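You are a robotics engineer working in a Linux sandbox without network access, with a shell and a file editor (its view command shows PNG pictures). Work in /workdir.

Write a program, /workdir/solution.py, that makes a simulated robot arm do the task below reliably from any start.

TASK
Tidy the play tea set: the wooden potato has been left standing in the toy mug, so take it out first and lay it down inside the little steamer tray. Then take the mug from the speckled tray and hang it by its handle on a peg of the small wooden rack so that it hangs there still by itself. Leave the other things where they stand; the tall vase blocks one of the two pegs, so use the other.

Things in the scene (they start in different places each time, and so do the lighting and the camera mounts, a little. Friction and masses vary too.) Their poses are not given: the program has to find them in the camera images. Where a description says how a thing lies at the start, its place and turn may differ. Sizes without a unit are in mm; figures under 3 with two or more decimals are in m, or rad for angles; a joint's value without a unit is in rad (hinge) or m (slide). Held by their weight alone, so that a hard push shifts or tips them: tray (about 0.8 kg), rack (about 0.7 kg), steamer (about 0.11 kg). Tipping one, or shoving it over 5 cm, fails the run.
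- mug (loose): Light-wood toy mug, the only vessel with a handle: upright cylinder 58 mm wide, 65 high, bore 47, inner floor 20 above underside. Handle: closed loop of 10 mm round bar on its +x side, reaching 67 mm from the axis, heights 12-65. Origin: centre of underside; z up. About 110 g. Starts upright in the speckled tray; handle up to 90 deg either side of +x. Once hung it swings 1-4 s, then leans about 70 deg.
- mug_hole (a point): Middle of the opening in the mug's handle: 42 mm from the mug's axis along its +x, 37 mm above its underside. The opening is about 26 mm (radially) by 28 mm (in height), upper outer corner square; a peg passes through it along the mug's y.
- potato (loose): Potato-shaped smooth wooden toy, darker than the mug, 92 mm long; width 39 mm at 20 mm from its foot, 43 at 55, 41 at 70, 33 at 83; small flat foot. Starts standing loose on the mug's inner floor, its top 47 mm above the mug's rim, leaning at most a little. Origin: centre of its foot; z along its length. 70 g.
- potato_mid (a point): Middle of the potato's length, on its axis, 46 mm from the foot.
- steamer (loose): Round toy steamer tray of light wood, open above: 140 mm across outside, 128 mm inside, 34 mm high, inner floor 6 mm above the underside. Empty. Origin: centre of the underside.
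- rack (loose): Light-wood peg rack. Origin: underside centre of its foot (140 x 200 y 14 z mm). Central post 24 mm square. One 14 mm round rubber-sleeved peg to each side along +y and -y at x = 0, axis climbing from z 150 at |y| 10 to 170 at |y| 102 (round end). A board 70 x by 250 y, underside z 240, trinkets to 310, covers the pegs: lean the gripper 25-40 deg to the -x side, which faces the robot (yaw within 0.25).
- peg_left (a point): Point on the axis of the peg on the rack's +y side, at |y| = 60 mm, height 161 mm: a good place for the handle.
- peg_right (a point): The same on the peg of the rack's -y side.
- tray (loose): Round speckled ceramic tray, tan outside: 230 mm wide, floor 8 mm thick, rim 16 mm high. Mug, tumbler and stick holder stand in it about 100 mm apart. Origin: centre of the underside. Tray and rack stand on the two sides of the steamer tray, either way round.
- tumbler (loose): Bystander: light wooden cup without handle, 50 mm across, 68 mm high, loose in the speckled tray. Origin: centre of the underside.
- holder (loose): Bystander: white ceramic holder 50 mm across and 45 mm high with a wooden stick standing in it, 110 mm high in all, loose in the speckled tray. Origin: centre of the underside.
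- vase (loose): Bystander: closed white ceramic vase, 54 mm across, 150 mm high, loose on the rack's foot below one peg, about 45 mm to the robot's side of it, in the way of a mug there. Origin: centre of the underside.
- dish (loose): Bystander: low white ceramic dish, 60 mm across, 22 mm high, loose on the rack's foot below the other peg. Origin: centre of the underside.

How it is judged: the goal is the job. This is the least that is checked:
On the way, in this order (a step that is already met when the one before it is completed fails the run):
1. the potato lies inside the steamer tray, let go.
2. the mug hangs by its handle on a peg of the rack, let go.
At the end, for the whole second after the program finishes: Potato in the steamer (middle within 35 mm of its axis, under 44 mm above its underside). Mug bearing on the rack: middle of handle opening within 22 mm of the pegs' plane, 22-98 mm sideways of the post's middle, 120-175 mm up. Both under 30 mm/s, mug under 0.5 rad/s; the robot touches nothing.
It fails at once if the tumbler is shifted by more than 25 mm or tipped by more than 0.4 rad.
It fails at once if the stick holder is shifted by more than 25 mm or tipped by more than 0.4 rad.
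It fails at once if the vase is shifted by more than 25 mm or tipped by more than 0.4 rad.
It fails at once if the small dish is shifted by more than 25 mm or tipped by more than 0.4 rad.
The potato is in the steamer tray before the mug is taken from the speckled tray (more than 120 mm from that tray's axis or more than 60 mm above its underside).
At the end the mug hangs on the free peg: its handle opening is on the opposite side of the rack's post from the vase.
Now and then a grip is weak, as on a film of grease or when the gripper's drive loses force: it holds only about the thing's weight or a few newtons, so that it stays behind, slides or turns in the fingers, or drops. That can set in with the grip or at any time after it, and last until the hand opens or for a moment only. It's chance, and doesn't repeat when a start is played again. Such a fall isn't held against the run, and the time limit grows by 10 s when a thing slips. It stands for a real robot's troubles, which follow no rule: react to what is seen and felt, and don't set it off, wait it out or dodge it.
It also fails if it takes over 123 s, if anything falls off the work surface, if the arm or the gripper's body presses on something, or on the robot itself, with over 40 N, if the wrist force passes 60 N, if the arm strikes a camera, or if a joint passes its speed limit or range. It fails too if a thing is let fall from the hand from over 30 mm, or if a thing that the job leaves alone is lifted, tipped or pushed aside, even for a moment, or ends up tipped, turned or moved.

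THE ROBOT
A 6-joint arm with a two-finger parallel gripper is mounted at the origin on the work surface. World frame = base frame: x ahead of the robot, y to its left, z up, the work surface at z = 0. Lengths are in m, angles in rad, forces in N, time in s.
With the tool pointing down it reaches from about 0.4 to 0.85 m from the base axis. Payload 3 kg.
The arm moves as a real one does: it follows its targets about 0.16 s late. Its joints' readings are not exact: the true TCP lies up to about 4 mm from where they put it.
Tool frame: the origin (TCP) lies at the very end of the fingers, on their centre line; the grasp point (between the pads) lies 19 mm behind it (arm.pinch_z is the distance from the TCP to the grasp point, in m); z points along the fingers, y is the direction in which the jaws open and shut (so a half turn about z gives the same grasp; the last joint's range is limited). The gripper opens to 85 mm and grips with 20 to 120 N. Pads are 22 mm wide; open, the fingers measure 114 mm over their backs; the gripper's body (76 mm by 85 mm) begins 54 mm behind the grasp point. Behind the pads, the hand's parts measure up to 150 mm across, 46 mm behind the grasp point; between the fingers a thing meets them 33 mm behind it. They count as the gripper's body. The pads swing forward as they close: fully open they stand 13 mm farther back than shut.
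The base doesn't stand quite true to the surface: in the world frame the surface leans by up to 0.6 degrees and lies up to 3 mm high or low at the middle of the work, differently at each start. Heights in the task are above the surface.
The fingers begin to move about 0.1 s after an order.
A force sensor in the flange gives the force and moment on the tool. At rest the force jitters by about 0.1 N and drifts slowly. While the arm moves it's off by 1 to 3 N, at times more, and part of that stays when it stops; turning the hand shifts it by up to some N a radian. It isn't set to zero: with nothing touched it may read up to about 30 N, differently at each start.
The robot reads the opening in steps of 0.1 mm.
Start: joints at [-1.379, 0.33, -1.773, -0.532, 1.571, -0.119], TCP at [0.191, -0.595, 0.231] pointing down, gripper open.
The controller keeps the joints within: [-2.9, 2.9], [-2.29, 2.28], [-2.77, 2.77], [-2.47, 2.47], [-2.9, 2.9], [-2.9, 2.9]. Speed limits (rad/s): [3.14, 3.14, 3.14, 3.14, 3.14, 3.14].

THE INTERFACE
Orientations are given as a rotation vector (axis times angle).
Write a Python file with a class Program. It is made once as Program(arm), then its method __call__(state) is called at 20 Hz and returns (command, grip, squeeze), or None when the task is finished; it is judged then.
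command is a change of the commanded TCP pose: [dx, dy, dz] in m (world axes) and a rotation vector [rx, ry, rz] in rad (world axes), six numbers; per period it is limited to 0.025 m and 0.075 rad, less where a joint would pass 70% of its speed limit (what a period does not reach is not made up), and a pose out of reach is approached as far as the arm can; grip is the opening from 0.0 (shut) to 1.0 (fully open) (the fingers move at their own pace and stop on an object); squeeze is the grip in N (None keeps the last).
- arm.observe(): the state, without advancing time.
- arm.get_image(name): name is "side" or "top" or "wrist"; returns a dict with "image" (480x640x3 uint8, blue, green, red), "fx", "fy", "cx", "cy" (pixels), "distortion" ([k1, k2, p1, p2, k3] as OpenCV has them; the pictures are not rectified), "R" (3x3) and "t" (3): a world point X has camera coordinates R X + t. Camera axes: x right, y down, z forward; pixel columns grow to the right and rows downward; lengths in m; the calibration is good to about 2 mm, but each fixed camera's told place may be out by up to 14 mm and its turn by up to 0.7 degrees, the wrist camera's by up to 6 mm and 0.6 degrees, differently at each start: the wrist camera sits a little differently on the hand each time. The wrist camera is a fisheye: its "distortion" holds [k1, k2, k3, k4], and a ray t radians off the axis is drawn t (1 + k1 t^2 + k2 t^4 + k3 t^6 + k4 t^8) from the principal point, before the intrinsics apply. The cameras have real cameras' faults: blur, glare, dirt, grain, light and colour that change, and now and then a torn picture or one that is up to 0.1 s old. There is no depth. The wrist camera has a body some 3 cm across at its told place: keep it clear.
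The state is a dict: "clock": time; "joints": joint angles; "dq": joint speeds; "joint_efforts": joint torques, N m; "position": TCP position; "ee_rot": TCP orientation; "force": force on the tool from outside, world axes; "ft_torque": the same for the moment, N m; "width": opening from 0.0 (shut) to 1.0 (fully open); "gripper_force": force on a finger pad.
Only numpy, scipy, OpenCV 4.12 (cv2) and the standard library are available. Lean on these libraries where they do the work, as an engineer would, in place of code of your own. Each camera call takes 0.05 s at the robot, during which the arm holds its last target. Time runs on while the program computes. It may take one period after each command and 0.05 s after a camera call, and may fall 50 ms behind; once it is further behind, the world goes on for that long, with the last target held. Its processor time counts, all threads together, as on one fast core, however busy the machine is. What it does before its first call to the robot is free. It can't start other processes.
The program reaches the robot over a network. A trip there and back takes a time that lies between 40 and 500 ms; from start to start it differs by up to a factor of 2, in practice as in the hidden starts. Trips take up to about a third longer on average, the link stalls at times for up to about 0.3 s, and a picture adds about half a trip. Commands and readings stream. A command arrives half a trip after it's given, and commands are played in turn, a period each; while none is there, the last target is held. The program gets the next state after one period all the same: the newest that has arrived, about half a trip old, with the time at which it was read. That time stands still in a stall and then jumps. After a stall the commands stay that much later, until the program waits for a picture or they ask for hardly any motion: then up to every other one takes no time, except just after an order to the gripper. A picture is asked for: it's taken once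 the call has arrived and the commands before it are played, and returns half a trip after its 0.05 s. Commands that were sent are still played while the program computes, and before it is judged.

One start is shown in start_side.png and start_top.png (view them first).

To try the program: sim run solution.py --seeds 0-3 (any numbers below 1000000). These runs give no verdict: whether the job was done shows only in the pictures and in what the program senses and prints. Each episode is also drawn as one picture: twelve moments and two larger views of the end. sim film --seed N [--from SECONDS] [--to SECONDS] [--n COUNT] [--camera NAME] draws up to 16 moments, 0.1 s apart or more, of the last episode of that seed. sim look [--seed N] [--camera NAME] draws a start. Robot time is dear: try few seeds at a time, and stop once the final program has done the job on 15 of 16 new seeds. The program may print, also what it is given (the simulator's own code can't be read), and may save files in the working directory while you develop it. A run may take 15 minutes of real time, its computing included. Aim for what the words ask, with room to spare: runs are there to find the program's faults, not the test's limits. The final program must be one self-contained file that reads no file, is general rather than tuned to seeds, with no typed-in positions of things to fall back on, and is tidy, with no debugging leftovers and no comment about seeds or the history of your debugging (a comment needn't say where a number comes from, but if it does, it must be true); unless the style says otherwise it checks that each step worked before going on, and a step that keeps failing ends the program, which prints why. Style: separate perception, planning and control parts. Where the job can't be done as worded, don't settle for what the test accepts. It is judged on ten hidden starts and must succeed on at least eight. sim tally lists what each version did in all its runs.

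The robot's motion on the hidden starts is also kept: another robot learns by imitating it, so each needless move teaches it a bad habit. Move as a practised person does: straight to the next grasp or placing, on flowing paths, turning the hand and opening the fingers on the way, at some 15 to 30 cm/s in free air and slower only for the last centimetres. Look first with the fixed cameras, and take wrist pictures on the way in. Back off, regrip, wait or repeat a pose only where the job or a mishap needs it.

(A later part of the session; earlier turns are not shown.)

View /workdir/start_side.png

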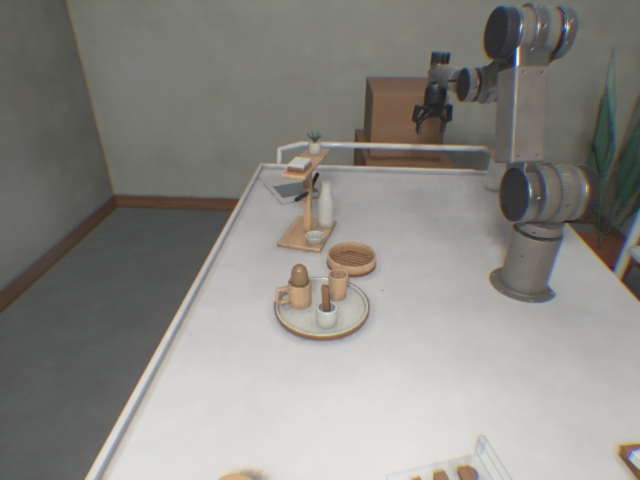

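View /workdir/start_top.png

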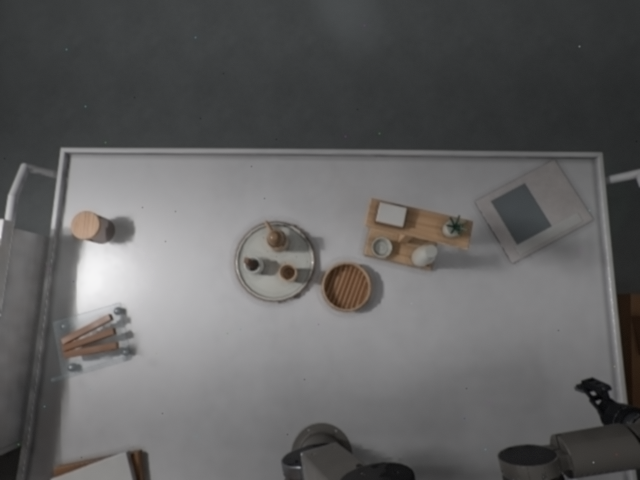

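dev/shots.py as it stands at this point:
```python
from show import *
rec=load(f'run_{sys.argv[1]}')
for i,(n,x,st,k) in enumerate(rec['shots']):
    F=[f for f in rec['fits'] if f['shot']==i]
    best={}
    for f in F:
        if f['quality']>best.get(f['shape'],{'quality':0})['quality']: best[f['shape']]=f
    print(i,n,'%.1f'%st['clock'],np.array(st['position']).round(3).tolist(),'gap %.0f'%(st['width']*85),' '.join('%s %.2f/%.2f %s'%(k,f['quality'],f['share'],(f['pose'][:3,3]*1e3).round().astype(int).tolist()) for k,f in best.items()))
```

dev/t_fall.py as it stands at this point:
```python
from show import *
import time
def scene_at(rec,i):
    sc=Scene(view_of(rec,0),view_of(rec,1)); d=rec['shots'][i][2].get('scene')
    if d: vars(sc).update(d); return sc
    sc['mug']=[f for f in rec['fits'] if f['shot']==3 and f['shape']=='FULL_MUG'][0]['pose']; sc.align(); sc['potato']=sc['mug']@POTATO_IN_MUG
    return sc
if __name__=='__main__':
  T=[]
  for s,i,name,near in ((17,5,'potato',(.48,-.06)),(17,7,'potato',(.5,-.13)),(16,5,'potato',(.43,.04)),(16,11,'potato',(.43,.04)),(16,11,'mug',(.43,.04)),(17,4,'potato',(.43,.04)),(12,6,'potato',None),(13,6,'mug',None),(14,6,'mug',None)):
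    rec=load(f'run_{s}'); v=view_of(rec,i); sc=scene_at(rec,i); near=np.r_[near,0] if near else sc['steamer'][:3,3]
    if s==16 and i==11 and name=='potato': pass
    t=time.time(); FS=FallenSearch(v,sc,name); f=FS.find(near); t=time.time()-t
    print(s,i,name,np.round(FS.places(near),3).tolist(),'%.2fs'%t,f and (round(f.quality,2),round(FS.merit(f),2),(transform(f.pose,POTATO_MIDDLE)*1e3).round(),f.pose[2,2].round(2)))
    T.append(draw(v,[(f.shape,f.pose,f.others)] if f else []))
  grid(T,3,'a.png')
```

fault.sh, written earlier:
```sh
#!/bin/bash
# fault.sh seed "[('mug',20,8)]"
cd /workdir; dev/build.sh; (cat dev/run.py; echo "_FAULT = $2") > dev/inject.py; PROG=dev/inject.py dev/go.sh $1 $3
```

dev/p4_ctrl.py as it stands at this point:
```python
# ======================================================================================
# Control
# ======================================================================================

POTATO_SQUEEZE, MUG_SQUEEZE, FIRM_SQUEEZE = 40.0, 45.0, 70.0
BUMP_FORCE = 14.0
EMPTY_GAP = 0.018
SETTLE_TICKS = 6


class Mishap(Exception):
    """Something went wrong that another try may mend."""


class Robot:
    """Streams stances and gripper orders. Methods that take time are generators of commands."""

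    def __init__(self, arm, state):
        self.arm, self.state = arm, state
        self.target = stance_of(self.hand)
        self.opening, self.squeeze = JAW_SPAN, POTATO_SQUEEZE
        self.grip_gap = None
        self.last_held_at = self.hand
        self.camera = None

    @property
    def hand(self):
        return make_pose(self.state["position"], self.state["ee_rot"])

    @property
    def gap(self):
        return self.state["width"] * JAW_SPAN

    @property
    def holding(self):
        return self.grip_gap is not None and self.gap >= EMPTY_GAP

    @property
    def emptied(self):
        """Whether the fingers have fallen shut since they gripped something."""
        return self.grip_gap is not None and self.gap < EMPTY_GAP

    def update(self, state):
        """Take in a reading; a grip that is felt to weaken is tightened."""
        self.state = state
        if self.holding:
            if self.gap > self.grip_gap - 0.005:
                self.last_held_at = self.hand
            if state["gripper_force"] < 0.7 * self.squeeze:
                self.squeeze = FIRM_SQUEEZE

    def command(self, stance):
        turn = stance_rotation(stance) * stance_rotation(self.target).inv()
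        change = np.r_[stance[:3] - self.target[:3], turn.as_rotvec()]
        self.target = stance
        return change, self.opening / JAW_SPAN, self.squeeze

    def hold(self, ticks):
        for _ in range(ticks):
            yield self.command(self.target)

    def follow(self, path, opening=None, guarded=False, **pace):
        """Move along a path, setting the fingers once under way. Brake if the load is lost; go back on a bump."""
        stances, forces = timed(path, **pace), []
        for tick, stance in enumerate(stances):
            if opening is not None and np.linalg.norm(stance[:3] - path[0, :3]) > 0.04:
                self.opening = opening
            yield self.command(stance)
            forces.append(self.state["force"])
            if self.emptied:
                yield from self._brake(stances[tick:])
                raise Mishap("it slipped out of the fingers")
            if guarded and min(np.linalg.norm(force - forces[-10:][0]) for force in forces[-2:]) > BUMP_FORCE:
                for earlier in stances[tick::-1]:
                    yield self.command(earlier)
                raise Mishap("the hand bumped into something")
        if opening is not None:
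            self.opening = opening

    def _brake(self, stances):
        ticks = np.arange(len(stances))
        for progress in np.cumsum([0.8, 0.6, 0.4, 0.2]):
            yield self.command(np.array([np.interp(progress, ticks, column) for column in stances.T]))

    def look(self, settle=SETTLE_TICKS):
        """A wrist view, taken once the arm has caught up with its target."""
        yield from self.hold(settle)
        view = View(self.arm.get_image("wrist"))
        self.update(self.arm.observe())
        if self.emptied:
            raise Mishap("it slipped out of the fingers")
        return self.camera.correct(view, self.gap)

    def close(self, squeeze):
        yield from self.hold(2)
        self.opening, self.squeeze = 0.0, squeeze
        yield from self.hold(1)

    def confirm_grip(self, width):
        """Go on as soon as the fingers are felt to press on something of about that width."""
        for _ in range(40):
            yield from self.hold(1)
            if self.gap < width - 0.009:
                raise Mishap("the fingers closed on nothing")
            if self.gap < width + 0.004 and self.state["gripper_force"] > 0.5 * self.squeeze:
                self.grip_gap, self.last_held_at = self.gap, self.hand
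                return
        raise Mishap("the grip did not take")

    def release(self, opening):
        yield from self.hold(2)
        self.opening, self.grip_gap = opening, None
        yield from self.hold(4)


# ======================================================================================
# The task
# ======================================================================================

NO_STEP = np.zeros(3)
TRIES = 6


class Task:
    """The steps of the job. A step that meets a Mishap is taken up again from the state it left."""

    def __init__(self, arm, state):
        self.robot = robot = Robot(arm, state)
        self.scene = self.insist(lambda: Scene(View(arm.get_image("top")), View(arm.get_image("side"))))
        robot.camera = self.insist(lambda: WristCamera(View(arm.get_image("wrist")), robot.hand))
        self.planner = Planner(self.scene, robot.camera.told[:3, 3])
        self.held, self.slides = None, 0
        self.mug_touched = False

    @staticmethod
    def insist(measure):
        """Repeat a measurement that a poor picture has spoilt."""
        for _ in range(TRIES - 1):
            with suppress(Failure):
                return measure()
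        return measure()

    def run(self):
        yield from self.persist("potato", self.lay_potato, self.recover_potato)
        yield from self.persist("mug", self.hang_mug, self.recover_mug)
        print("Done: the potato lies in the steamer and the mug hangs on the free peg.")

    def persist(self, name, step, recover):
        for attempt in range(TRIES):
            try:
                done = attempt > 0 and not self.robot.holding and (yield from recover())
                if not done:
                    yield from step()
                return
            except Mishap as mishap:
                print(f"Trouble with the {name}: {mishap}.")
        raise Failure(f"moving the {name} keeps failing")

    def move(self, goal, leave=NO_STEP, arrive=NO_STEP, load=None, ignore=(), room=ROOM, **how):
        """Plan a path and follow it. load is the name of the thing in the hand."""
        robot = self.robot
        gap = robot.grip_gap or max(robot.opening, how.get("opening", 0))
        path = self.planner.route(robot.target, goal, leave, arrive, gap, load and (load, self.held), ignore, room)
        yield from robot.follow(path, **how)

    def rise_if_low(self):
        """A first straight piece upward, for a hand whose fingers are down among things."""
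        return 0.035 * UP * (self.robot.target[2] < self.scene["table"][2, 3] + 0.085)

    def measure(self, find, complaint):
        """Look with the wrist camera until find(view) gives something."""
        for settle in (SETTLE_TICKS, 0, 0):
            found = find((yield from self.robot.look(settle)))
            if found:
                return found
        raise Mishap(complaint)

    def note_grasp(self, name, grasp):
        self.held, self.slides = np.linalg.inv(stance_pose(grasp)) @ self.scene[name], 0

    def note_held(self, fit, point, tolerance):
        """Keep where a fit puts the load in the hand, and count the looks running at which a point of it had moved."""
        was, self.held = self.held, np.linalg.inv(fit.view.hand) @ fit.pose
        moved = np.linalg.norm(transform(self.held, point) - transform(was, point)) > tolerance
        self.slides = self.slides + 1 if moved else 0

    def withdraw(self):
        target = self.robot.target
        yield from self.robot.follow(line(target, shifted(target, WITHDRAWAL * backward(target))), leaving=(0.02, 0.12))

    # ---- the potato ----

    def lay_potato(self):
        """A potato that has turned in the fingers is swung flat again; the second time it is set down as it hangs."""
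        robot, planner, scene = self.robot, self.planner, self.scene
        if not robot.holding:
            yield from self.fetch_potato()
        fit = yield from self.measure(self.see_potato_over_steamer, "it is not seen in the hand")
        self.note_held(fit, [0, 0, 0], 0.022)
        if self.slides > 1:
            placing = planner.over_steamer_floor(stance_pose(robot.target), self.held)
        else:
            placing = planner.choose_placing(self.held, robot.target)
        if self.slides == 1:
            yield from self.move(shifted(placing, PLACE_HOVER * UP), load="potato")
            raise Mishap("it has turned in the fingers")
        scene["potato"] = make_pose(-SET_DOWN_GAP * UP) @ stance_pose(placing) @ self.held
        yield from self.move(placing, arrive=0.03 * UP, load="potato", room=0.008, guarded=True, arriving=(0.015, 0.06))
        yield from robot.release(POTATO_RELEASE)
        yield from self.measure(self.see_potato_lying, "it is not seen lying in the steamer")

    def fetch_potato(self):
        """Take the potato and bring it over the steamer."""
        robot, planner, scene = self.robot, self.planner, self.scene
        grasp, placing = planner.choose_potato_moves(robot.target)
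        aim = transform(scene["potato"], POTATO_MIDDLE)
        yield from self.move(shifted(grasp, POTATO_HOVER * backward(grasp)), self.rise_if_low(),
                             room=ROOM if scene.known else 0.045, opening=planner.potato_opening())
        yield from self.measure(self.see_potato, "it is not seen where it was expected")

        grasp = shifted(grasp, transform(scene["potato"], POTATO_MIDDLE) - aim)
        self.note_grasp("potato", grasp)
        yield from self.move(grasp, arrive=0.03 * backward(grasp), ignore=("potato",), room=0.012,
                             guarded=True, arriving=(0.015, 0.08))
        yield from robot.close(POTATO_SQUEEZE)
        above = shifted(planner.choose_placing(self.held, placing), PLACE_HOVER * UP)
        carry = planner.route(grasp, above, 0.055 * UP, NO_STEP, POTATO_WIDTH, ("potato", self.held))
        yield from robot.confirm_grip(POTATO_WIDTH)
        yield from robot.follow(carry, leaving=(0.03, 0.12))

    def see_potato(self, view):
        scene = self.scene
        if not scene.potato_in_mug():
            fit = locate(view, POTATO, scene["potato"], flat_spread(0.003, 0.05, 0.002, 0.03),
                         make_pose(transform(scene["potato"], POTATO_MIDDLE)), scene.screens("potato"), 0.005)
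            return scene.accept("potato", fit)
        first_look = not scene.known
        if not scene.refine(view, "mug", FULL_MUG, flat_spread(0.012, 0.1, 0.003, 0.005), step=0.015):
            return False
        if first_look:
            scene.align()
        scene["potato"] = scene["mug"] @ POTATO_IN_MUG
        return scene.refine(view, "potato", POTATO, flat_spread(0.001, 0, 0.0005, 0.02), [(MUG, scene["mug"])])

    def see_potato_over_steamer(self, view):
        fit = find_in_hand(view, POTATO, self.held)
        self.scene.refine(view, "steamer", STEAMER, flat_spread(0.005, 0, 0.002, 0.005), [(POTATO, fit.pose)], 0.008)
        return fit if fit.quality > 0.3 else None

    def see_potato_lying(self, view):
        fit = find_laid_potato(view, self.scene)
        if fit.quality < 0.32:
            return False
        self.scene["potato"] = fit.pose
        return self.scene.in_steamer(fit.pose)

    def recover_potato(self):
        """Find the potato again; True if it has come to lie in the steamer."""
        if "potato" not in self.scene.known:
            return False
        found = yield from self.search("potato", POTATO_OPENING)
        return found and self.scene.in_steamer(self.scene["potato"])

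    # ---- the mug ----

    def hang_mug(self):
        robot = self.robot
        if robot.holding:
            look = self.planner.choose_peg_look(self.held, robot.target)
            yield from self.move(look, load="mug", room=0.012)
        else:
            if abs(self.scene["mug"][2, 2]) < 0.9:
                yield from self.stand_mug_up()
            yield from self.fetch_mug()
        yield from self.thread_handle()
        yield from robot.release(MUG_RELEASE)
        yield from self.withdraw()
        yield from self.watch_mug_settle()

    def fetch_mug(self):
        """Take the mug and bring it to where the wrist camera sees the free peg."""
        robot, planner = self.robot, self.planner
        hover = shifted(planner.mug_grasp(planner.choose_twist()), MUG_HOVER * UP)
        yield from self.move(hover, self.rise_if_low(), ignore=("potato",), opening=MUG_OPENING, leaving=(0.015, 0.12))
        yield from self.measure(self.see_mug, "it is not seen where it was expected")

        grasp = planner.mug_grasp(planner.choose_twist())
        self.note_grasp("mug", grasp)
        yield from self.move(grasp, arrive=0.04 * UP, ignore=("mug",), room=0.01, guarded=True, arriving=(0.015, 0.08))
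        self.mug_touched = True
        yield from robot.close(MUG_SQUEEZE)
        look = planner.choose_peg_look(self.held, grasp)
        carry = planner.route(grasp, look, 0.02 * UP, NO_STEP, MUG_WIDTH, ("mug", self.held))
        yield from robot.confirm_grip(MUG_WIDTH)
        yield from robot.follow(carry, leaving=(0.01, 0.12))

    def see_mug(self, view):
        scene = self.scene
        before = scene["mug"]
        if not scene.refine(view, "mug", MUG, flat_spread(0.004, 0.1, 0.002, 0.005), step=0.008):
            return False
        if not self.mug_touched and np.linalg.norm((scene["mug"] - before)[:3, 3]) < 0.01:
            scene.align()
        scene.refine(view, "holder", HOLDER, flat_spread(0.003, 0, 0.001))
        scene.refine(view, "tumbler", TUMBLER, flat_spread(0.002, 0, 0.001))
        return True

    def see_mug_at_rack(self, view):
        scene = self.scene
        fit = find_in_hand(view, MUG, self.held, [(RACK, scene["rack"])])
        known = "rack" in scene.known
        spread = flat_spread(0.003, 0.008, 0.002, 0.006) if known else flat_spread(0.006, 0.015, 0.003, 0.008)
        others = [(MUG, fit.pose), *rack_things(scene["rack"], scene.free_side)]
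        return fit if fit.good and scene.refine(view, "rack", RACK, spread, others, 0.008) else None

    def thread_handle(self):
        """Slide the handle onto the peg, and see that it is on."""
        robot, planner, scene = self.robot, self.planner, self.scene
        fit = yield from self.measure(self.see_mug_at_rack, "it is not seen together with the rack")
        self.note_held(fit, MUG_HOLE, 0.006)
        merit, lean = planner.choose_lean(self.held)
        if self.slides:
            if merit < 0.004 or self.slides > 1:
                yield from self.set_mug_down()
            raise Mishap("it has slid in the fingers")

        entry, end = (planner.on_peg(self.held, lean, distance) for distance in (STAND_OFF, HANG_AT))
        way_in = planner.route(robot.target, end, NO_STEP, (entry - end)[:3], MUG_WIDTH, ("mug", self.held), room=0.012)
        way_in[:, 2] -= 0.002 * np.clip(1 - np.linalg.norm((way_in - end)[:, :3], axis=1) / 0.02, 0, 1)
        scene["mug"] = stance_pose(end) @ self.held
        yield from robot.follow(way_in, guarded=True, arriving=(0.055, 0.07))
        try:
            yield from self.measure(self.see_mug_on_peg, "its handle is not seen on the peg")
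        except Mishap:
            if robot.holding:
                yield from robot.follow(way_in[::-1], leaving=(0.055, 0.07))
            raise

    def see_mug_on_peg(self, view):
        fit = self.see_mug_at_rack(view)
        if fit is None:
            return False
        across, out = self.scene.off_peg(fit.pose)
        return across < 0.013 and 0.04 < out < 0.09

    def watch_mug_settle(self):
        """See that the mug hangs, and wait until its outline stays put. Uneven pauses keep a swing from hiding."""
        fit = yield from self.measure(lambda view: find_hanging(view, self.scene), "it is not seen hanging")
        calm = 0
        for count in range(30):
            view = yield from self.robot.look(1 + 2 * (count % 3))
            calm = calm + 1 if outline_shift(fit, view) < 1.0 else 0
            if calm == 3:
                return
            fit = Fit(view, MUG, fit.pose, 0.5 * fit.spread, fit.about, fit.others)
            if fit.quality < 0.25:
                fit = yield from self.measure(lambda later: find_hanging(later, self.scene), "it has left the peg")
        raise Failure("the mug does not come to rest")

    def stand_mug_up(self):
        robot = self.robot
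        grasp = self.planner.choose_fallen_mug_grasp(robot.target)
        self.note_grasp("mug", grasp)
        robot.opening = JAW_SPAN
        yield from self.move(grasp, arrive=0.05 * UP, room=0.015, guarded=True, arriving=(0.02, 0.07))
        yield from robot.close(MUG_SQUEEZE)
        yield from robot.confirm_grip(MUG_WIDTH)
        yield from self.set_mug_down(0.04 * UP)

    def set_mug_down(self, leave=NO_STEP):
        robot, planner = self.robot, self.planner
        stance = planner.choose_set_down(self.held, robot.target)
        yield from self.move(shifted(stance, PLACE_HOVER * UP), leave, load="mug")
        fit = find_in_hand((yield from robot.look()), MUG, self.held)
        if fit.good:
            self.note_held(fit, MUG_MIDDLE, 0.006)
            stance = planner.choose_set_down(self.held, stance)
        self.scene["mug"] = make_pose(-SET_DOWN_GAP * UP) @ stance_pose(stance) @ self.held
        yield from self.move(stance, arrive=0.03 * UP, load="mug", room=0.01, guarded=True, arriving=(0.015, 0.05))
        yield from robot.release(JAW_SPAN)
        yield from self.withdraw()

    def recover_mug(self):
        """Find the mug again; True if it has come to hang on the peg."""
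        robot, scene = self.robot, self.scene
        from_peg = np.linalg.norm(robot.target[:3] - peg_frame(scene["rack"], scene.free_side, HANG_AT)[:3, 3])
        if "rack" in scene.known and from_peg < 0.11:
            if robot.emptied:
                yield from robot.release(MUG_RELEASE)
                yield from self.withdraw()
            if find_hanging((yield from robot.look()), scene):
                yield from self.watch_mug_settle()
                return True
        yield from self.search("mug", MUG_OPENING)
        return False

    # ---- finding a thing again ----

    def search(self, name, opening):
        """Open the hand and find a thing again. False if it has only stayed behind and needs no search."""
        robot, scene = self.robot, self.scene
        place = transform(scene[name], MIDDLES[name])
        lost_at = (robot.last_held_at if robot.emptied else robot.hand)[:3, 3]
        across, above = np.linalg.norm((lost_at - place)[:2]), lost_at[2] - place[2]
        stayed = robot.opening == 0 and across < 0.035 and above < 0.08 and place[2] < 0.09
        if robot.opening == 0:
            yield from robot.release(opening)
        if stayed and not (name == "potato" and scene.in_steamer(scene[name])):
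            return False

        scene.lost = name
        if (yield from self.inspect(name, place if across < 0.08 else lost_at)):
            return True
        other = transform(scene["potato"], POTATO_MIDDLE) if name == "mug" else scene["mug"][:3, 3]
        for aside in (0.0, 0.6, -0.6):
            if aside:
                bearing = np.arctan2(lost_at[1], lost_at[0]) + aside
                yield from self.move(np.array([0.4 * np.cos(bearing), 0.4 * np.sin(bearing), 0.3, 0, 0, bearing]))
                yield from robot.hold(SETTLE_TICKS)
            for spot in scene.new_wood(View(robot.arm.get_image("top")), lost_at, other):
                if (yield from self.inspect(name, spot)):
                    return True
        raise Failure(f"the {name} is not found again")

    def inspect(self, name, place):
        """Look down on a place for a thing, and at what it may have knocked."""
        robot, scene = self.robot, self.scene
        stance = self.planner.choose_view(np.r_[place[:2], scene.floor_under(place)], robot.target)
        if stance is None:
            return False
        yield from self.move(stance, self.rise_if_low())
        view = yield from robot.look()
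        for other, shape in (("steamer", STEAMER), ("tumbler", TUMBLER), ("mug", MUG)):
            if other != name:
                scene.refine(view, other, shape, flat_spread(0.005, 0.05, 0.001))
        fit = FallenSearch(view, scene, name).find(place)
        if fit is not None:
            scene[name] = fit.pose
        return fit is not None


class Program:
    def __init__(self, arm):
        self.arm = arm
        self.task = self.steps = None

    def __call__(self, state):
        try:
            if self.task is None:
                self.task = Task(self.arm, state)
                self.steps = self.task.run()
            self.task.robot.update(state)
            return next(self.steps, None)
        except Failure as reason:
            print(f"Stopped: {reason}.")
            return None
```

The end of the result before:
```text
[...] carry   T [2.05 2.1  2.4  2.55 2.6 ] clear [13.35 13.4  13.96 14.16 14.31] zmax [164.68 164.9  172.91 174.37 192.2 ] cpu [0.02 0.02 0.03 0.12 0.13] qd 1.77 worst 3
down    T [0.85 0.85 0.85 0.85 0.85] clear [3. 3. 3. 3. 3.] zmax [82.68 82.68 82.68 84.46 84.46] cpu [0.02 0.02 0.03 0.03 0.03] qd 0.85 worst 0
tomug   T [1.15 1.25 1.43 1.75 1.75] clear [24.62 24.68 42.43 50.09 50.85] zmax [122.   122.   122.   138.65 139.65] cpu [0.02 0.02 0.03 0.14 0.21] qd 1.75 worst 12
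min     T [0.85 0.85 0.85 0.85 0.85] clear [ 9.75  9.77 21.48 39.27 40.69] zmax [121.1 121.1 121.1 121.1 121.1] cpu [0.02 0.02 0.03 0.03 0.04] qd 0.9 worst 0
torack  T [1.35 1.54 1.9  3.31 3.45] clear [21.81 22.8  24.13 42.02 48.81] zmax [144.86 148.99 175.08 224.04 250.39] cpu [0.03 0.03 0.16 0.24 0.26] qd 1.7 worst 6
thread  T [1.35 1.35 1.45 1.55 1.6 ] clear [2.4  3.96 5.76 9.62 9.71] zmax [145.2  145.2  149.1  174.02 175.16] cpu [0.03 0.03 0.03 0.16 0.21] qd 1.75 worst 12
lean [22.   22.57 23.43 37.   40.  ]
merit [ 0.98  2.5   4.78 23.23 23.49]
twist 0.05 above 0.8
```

```bash
cd /workdir/dev && export OMP_NUM_THREADS=1 OPENBLAS_NUM_THREADS=1 && python3 - <<'P'
def sub(path, old, new):
    s=open(path).read(); assert s.count(old)==1,(path,old,s.count(old)); open(path,'w').write(s.replace(old,new))
c='p4_ctrl.py'
sub(c,'''                yield from self.set_mug_down()
            raise''','''                print("The mug is set down to be gripped anew.")
                yield from self.set_mug_down()
                yield from self.fetch_mug()
            raise''')
sub(c,'''        robot = self.robot
        gap = robot.grip_gap or''','''        robot = self.robot
        if travel_time(robot.target, goal) < 0.002:
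            return
        gap = robot.grip_gap or''')
P
./fault.sh 18 "[('potato',38,4),('mug',24,4)]"; python3 shots.py 18
```

```text
seed 18: ran (54.59 s, 3.02 s of it while the program computed)
  peaks (forces smoothed over 0.04 s; joint_speed as a share of its limit): {'wrist_N': 14.54, 'joint_speed': 0.53}
  printed:
    [10.3] INJECT ('potato', 38, 4) [ 0.419 -0.095  0.103  0.463 -0.208  0.988]
    [10.8] Trouble with the potato: it slipped out of the fingers.
    [19.4] INJECT ('mug', 24, 4) [ 0.519  0.009  0.179 -0.102 -0.454  0.014]
    [20.3] Trouble with the mug: it slipped out of the fingers.
    [51.9] Done: the potato lies in the steamer and the mug hangs on the free peg.
seed 18 drawn, picture: /workdir/pics/film_39_18.png
1 run
0 top 0.4 [0.191, -0.595, 0.231] gap 85 FULL_MUG 0.58/0.70 [502, 162, 8] STEAMER 0.52/1.00 [418, -103, 0] RACK 0.68/0.40 [563, -237, 0] TUMBLER 0.35/1.00 [599, 121, 8]
1 side 1.0 [0.191, -0.595, 0.231] gap 85 RACK 0.77/0.81 [561, -229, -6] VASE 0.52/1.00 [507, -278, 8]
2 wrist 2.0 [0.191, -0.595, 0.231] gap 85 None 0.88/1.00 [190, -591, 234]
3 wrist 6.5 [0.563, 0.176, 0.14] gap 68 FULL_MUG 0.83/0.56 [502, 156, 7] POTATO 0.82/0.53 [501, 156, 27]
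4 wrist 11.6 [0.414, -0.116, 0.084] gap 0 
5 wrist 13.8 [0.422, -0.107, 0.145] gap 68 STEAMER 0.86/1.00 [414, -113, -2] POTATO 0.57/1.00 [445, -63, 26]
6 wrist 16.6 [0.499, 0.154, 0.122] gap 76 MUG 0.92/0.80 [506, 157, 7] HOLDER 0.16/0.36 [507, 59, 7] TUMBLER 0.78/1.00 [598, 114, 7]
7 wrist 20.9 [0.54, -0.082, 0.151] gap 0 
8 wrist 23.3 [0.507, -0.026, 0.139] gap 76 STEAMER 0.75/0.77 [415, -114, -2] TUMBLER 0.78/1.00 [596, 119, 7] MUG 0.87/0.65 [582, -46, 28]
9 wrist 29.4 [0.359, -0.269, 0.09] gap 57 MUG 0.82/0.50 [355, -275, 131]
10 wrist 34.2 [0.356, -0.272, 0.115] gap 76 MUG 0.85/0.55 [356, -275, 63]
11 wrist 38.3 [0.479, -0.092, 0.159] gap 57 MUG 0.66/0.54 [467, -92, 186] RACK 0.84/0.52 [564, -251, 0]
12 wrist 40.9 [0.538, -0.179, 0.139] gap 57 MUG 0.80/0.39 [522, -175, 165] RACK 0.89/0.37 [563, -252, 0]
13 wrist 42.8 [0.505, -0.172, 0.183] gap 74 MUG 0.33/0.46 [536, -176, 109]
14 wrist 43.5 [0.505, -0.172, 0.182] gap 74 MUG 0.36/0.48 [531, -188, 114]
15 wrist 44.2 [0.505, -0.172, 0.182] gap 74 MUG 0.52/0.52 [542, -185, 103]
16 wrist 45.0 [0.505, -0.172, 0.182] gap 74 MUG 0.25/0.52 [541, -186, 103]
17 wrist 46.0 [0.505, -0.172, 0.182] gap 74 MUG 0.48/0.50 [541, -194, 106]
18 wrist 46.9 [0.505, -0.172, 0.183] gap 74 MUG 0.35/0.50 [540, -192, 106]
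19 wrist 47.7 [0.505, -0.172, 0.182] gap 74 MUG 0.27/0.49 [539, -193, 106]
20 wrist 48.3 [0.505, -0.172, 0.182] gap 74 MUG 0.32/0.50 [539, -192, 106]
21 wrist 49.2 [0.505, -0.172, 0.182] gap 74 MUG 0.31/0.49 [539, -192, 106]
22 wrist 50.1 [0.505, -0.172, 0.182] gap 74 MUG 0.26/0.49 [539, -192, 106]
23 wrist 50.8 [0.505, -0.172, 0.182] gap 74 MUG 0.27/0.49 [539, -192, 106]
24 wrist 51.5 [0.505, -0.172, 0.182] gap 74 MUG 0.27/0.49 [539, -192, 106]
25 wrist 52.5 [0.505, -0.172, 0.182] gap 74 MUG 0.27/0.49 [539, -192, 106]
26 wrist 53.1 [0.505, -0.172, 0.182] gap 74
```

View /workdir/pics/film_39_18.png

```bash
cd /workdir/dev && export OMP_NUM_THREADS=1 OPENBLAS_NUM_THREADS=1 && python3 show.py 18 5 8 9 10 11 12 13 17 24
```

View /workdir/pics/a.png

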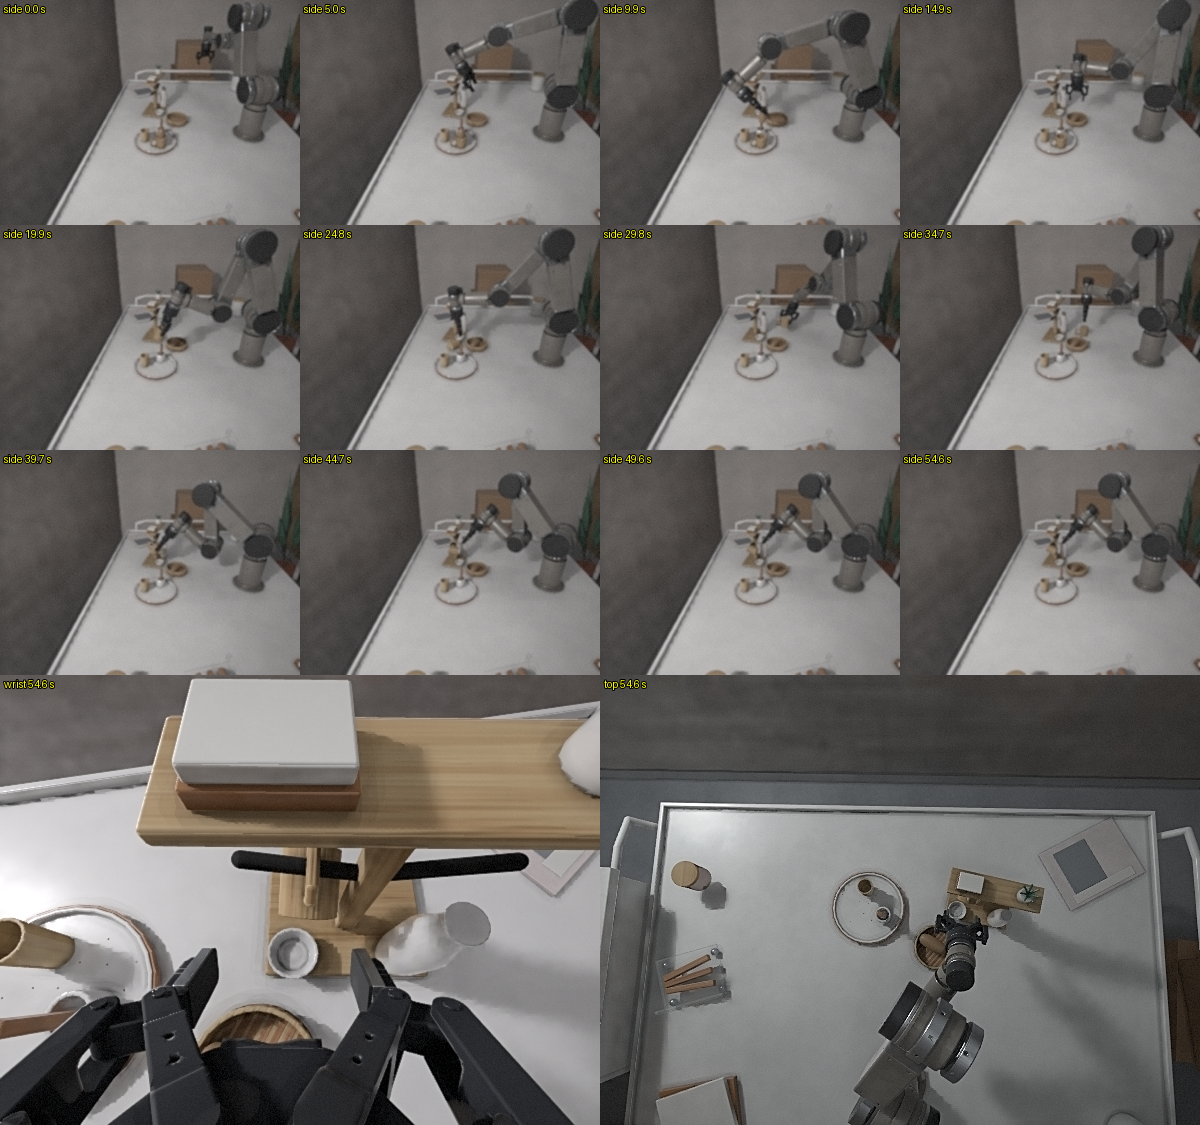

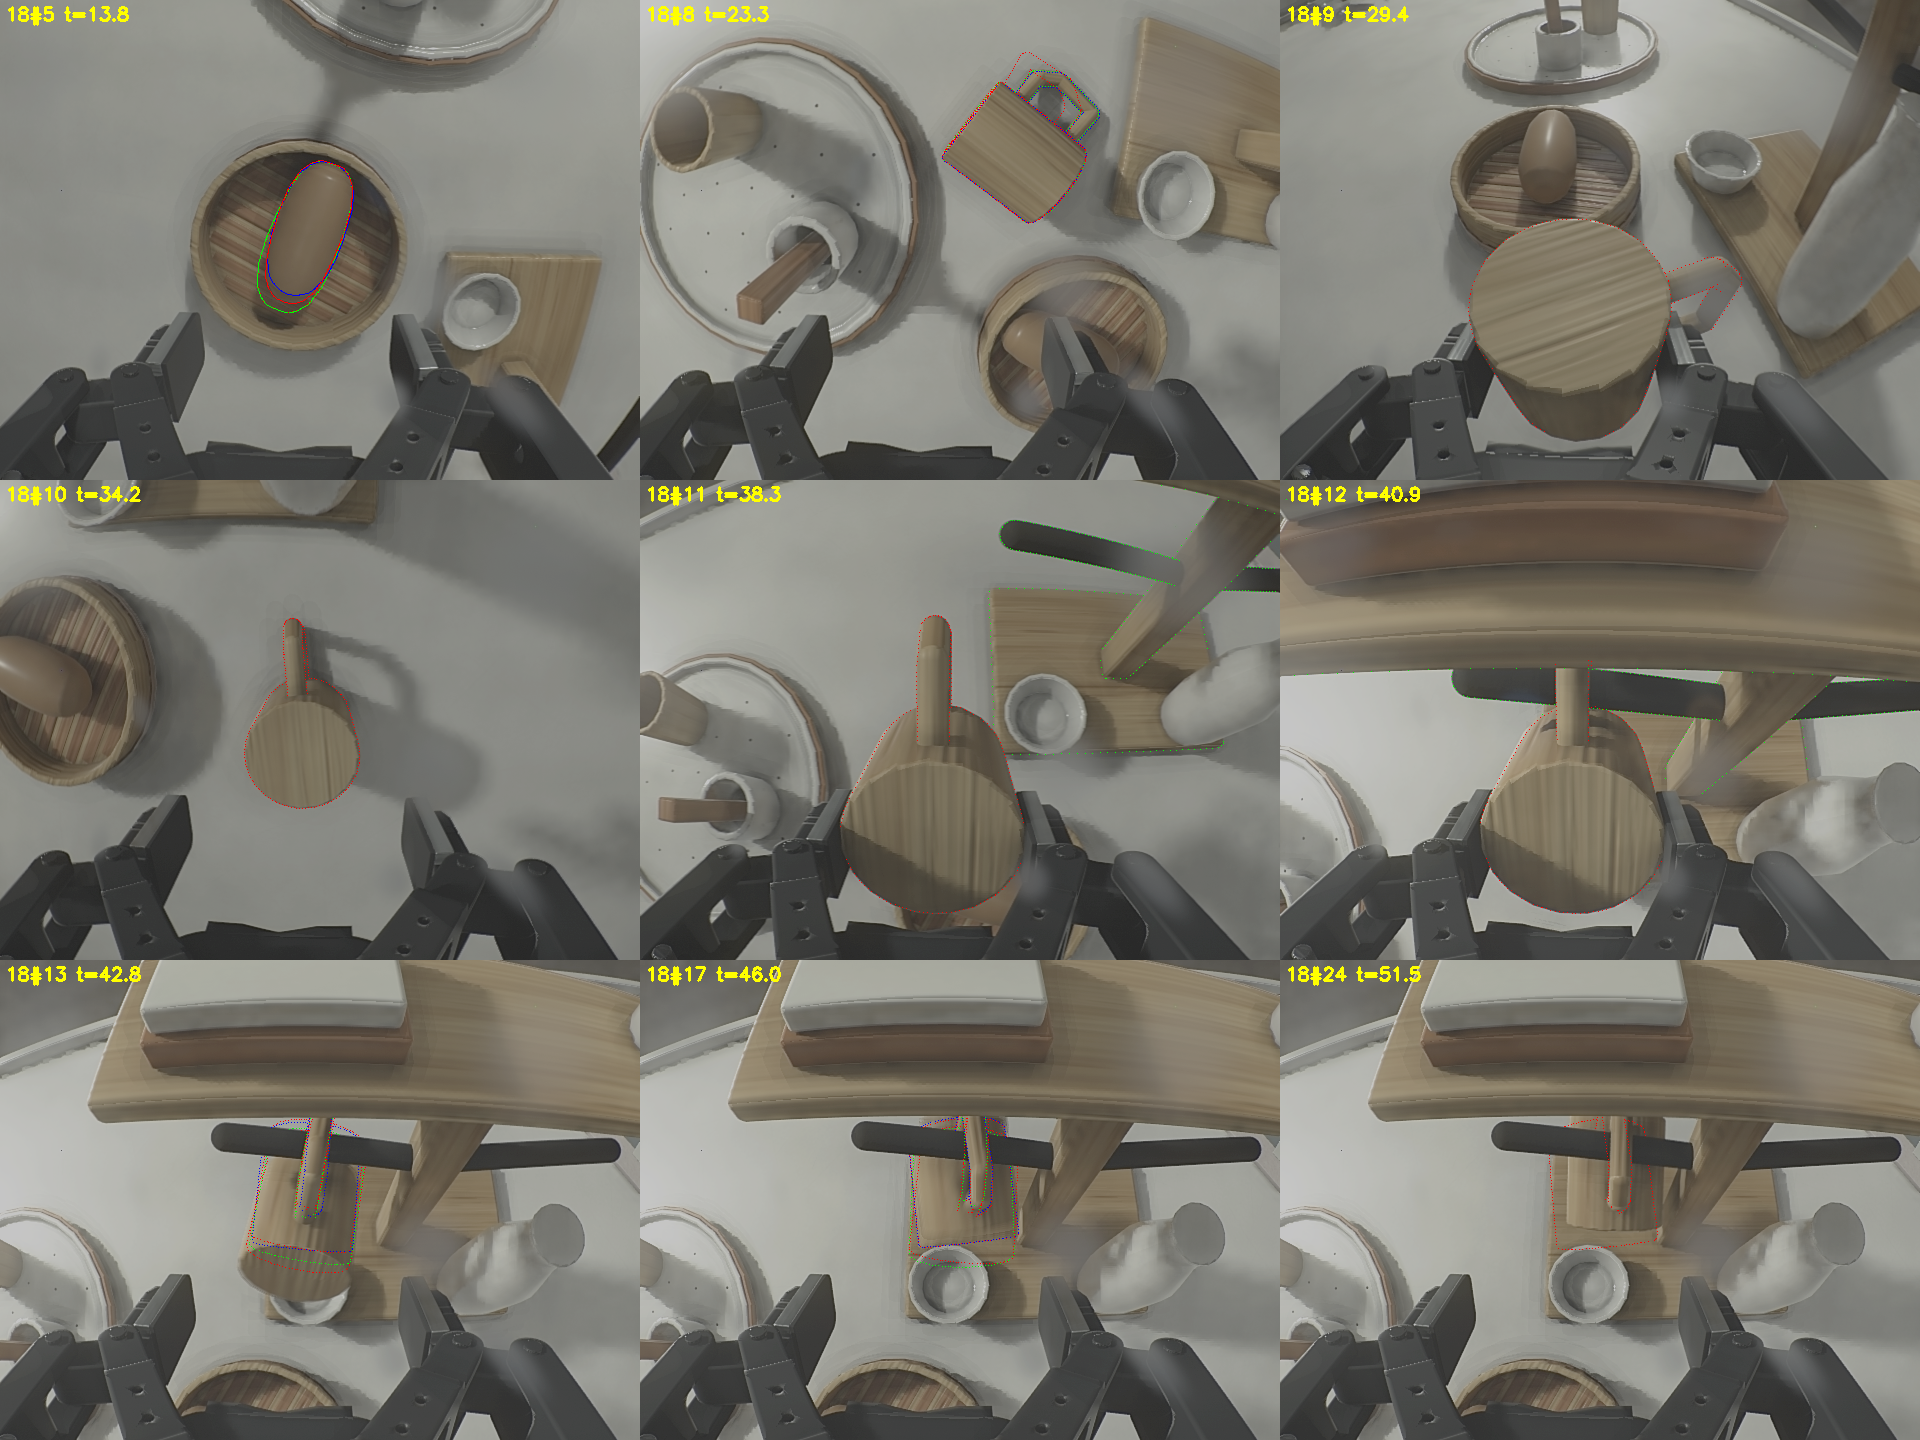

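```bash
cd /workdir/dev && export OMP_NUM_THREADS=1 OPENBLAS_NUM_THREADS=1 && cat > t_hang.py <<'P'
from t_fall import *
rec=load('run_18'); T=[]
for i in (13,14,16,17,20,25):
    v=view_of(rec,i); sc=scene_at(rec,i); rack=sc['rack']; R=[]
    for d in (.05,.066):
      peg=make_pose(peg_frame(rack,sc.free_side,d)[:3,3],(heading(rack)+np.pi)*UP)
      for off in ([-.048,0,-.045],[-.048,0,-.033]):
        G=[peg@make_pose(rotvec=yaw*UP)@make_pose(rotvec=[0,-lean,0])@make_pose(off) for lean in (.65,.85,1.05,1.25,1.45,1.65,1.85) for yaw in (-.15,0,.15)]
        R.append(best_fit(v,MUG,G,[.0015,.007,.0015,.05,.1,.08],peg,[(RACK,rack)]))
    f=max(R,key=lambda f:f.quality); print(i,[round(float(r.quality),2) for r in R],np.degrees(np.arccos(f.pose[2,2])).round(),sc.off_peg(f.pose),transform(np.linalg.inv(f.pose),peg_frame(rack,sc.free_side,sc.off_peg(f.pose)[1])[:3,3])*1e3)
    T.append(cv2.resize(draw(v,[(MUG,f.pose,f.others)],2)[240:720,320:960],None,fx=1,fy=1))
grid(T,3,'a.png')
P
python3 t_hang.py
```

View /workdir/pics/a.png

```text
13 [0.63, 0.5, 0.63, 0.6] 107.0 (np.float64(0.01048330791633913), np.float64(0.06090290753613482)) [48.73 -1.67 44.91]
14 [0.39, 0.37, 0.36, 0.42] 95.0 (np.float64(0.004698344462780744), np.float64(0.05772543508583486)) [45.05  0.05 33.36]
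16 [0.34, 0.32, 0.31, 0.34] 89.0 (np.float64(0.004738396551714542), np.float64(0.053762966292423234)) [45.25 -0.24 33.49]
17 [0.44, 0.37, 0.48, 0.36] 77.0 (np.float64(0.007125406447061542), np.float64(0.05188554148518003)) [44.89  0.48 43.56]
20 [0.68, 0.63, 0.56, 0.5] 75.0 (np.float64(0.01122248723632587), np.float64(0.049860825871061304)) [49.06 -0.87 45.9 ]
25 [0.74, 0.44, 0.48, 0.52] 63.0 (np.float64(0.00948157765159358), np.float64(0.04863504568932632)) [47.54 -0.27 44.89]
```

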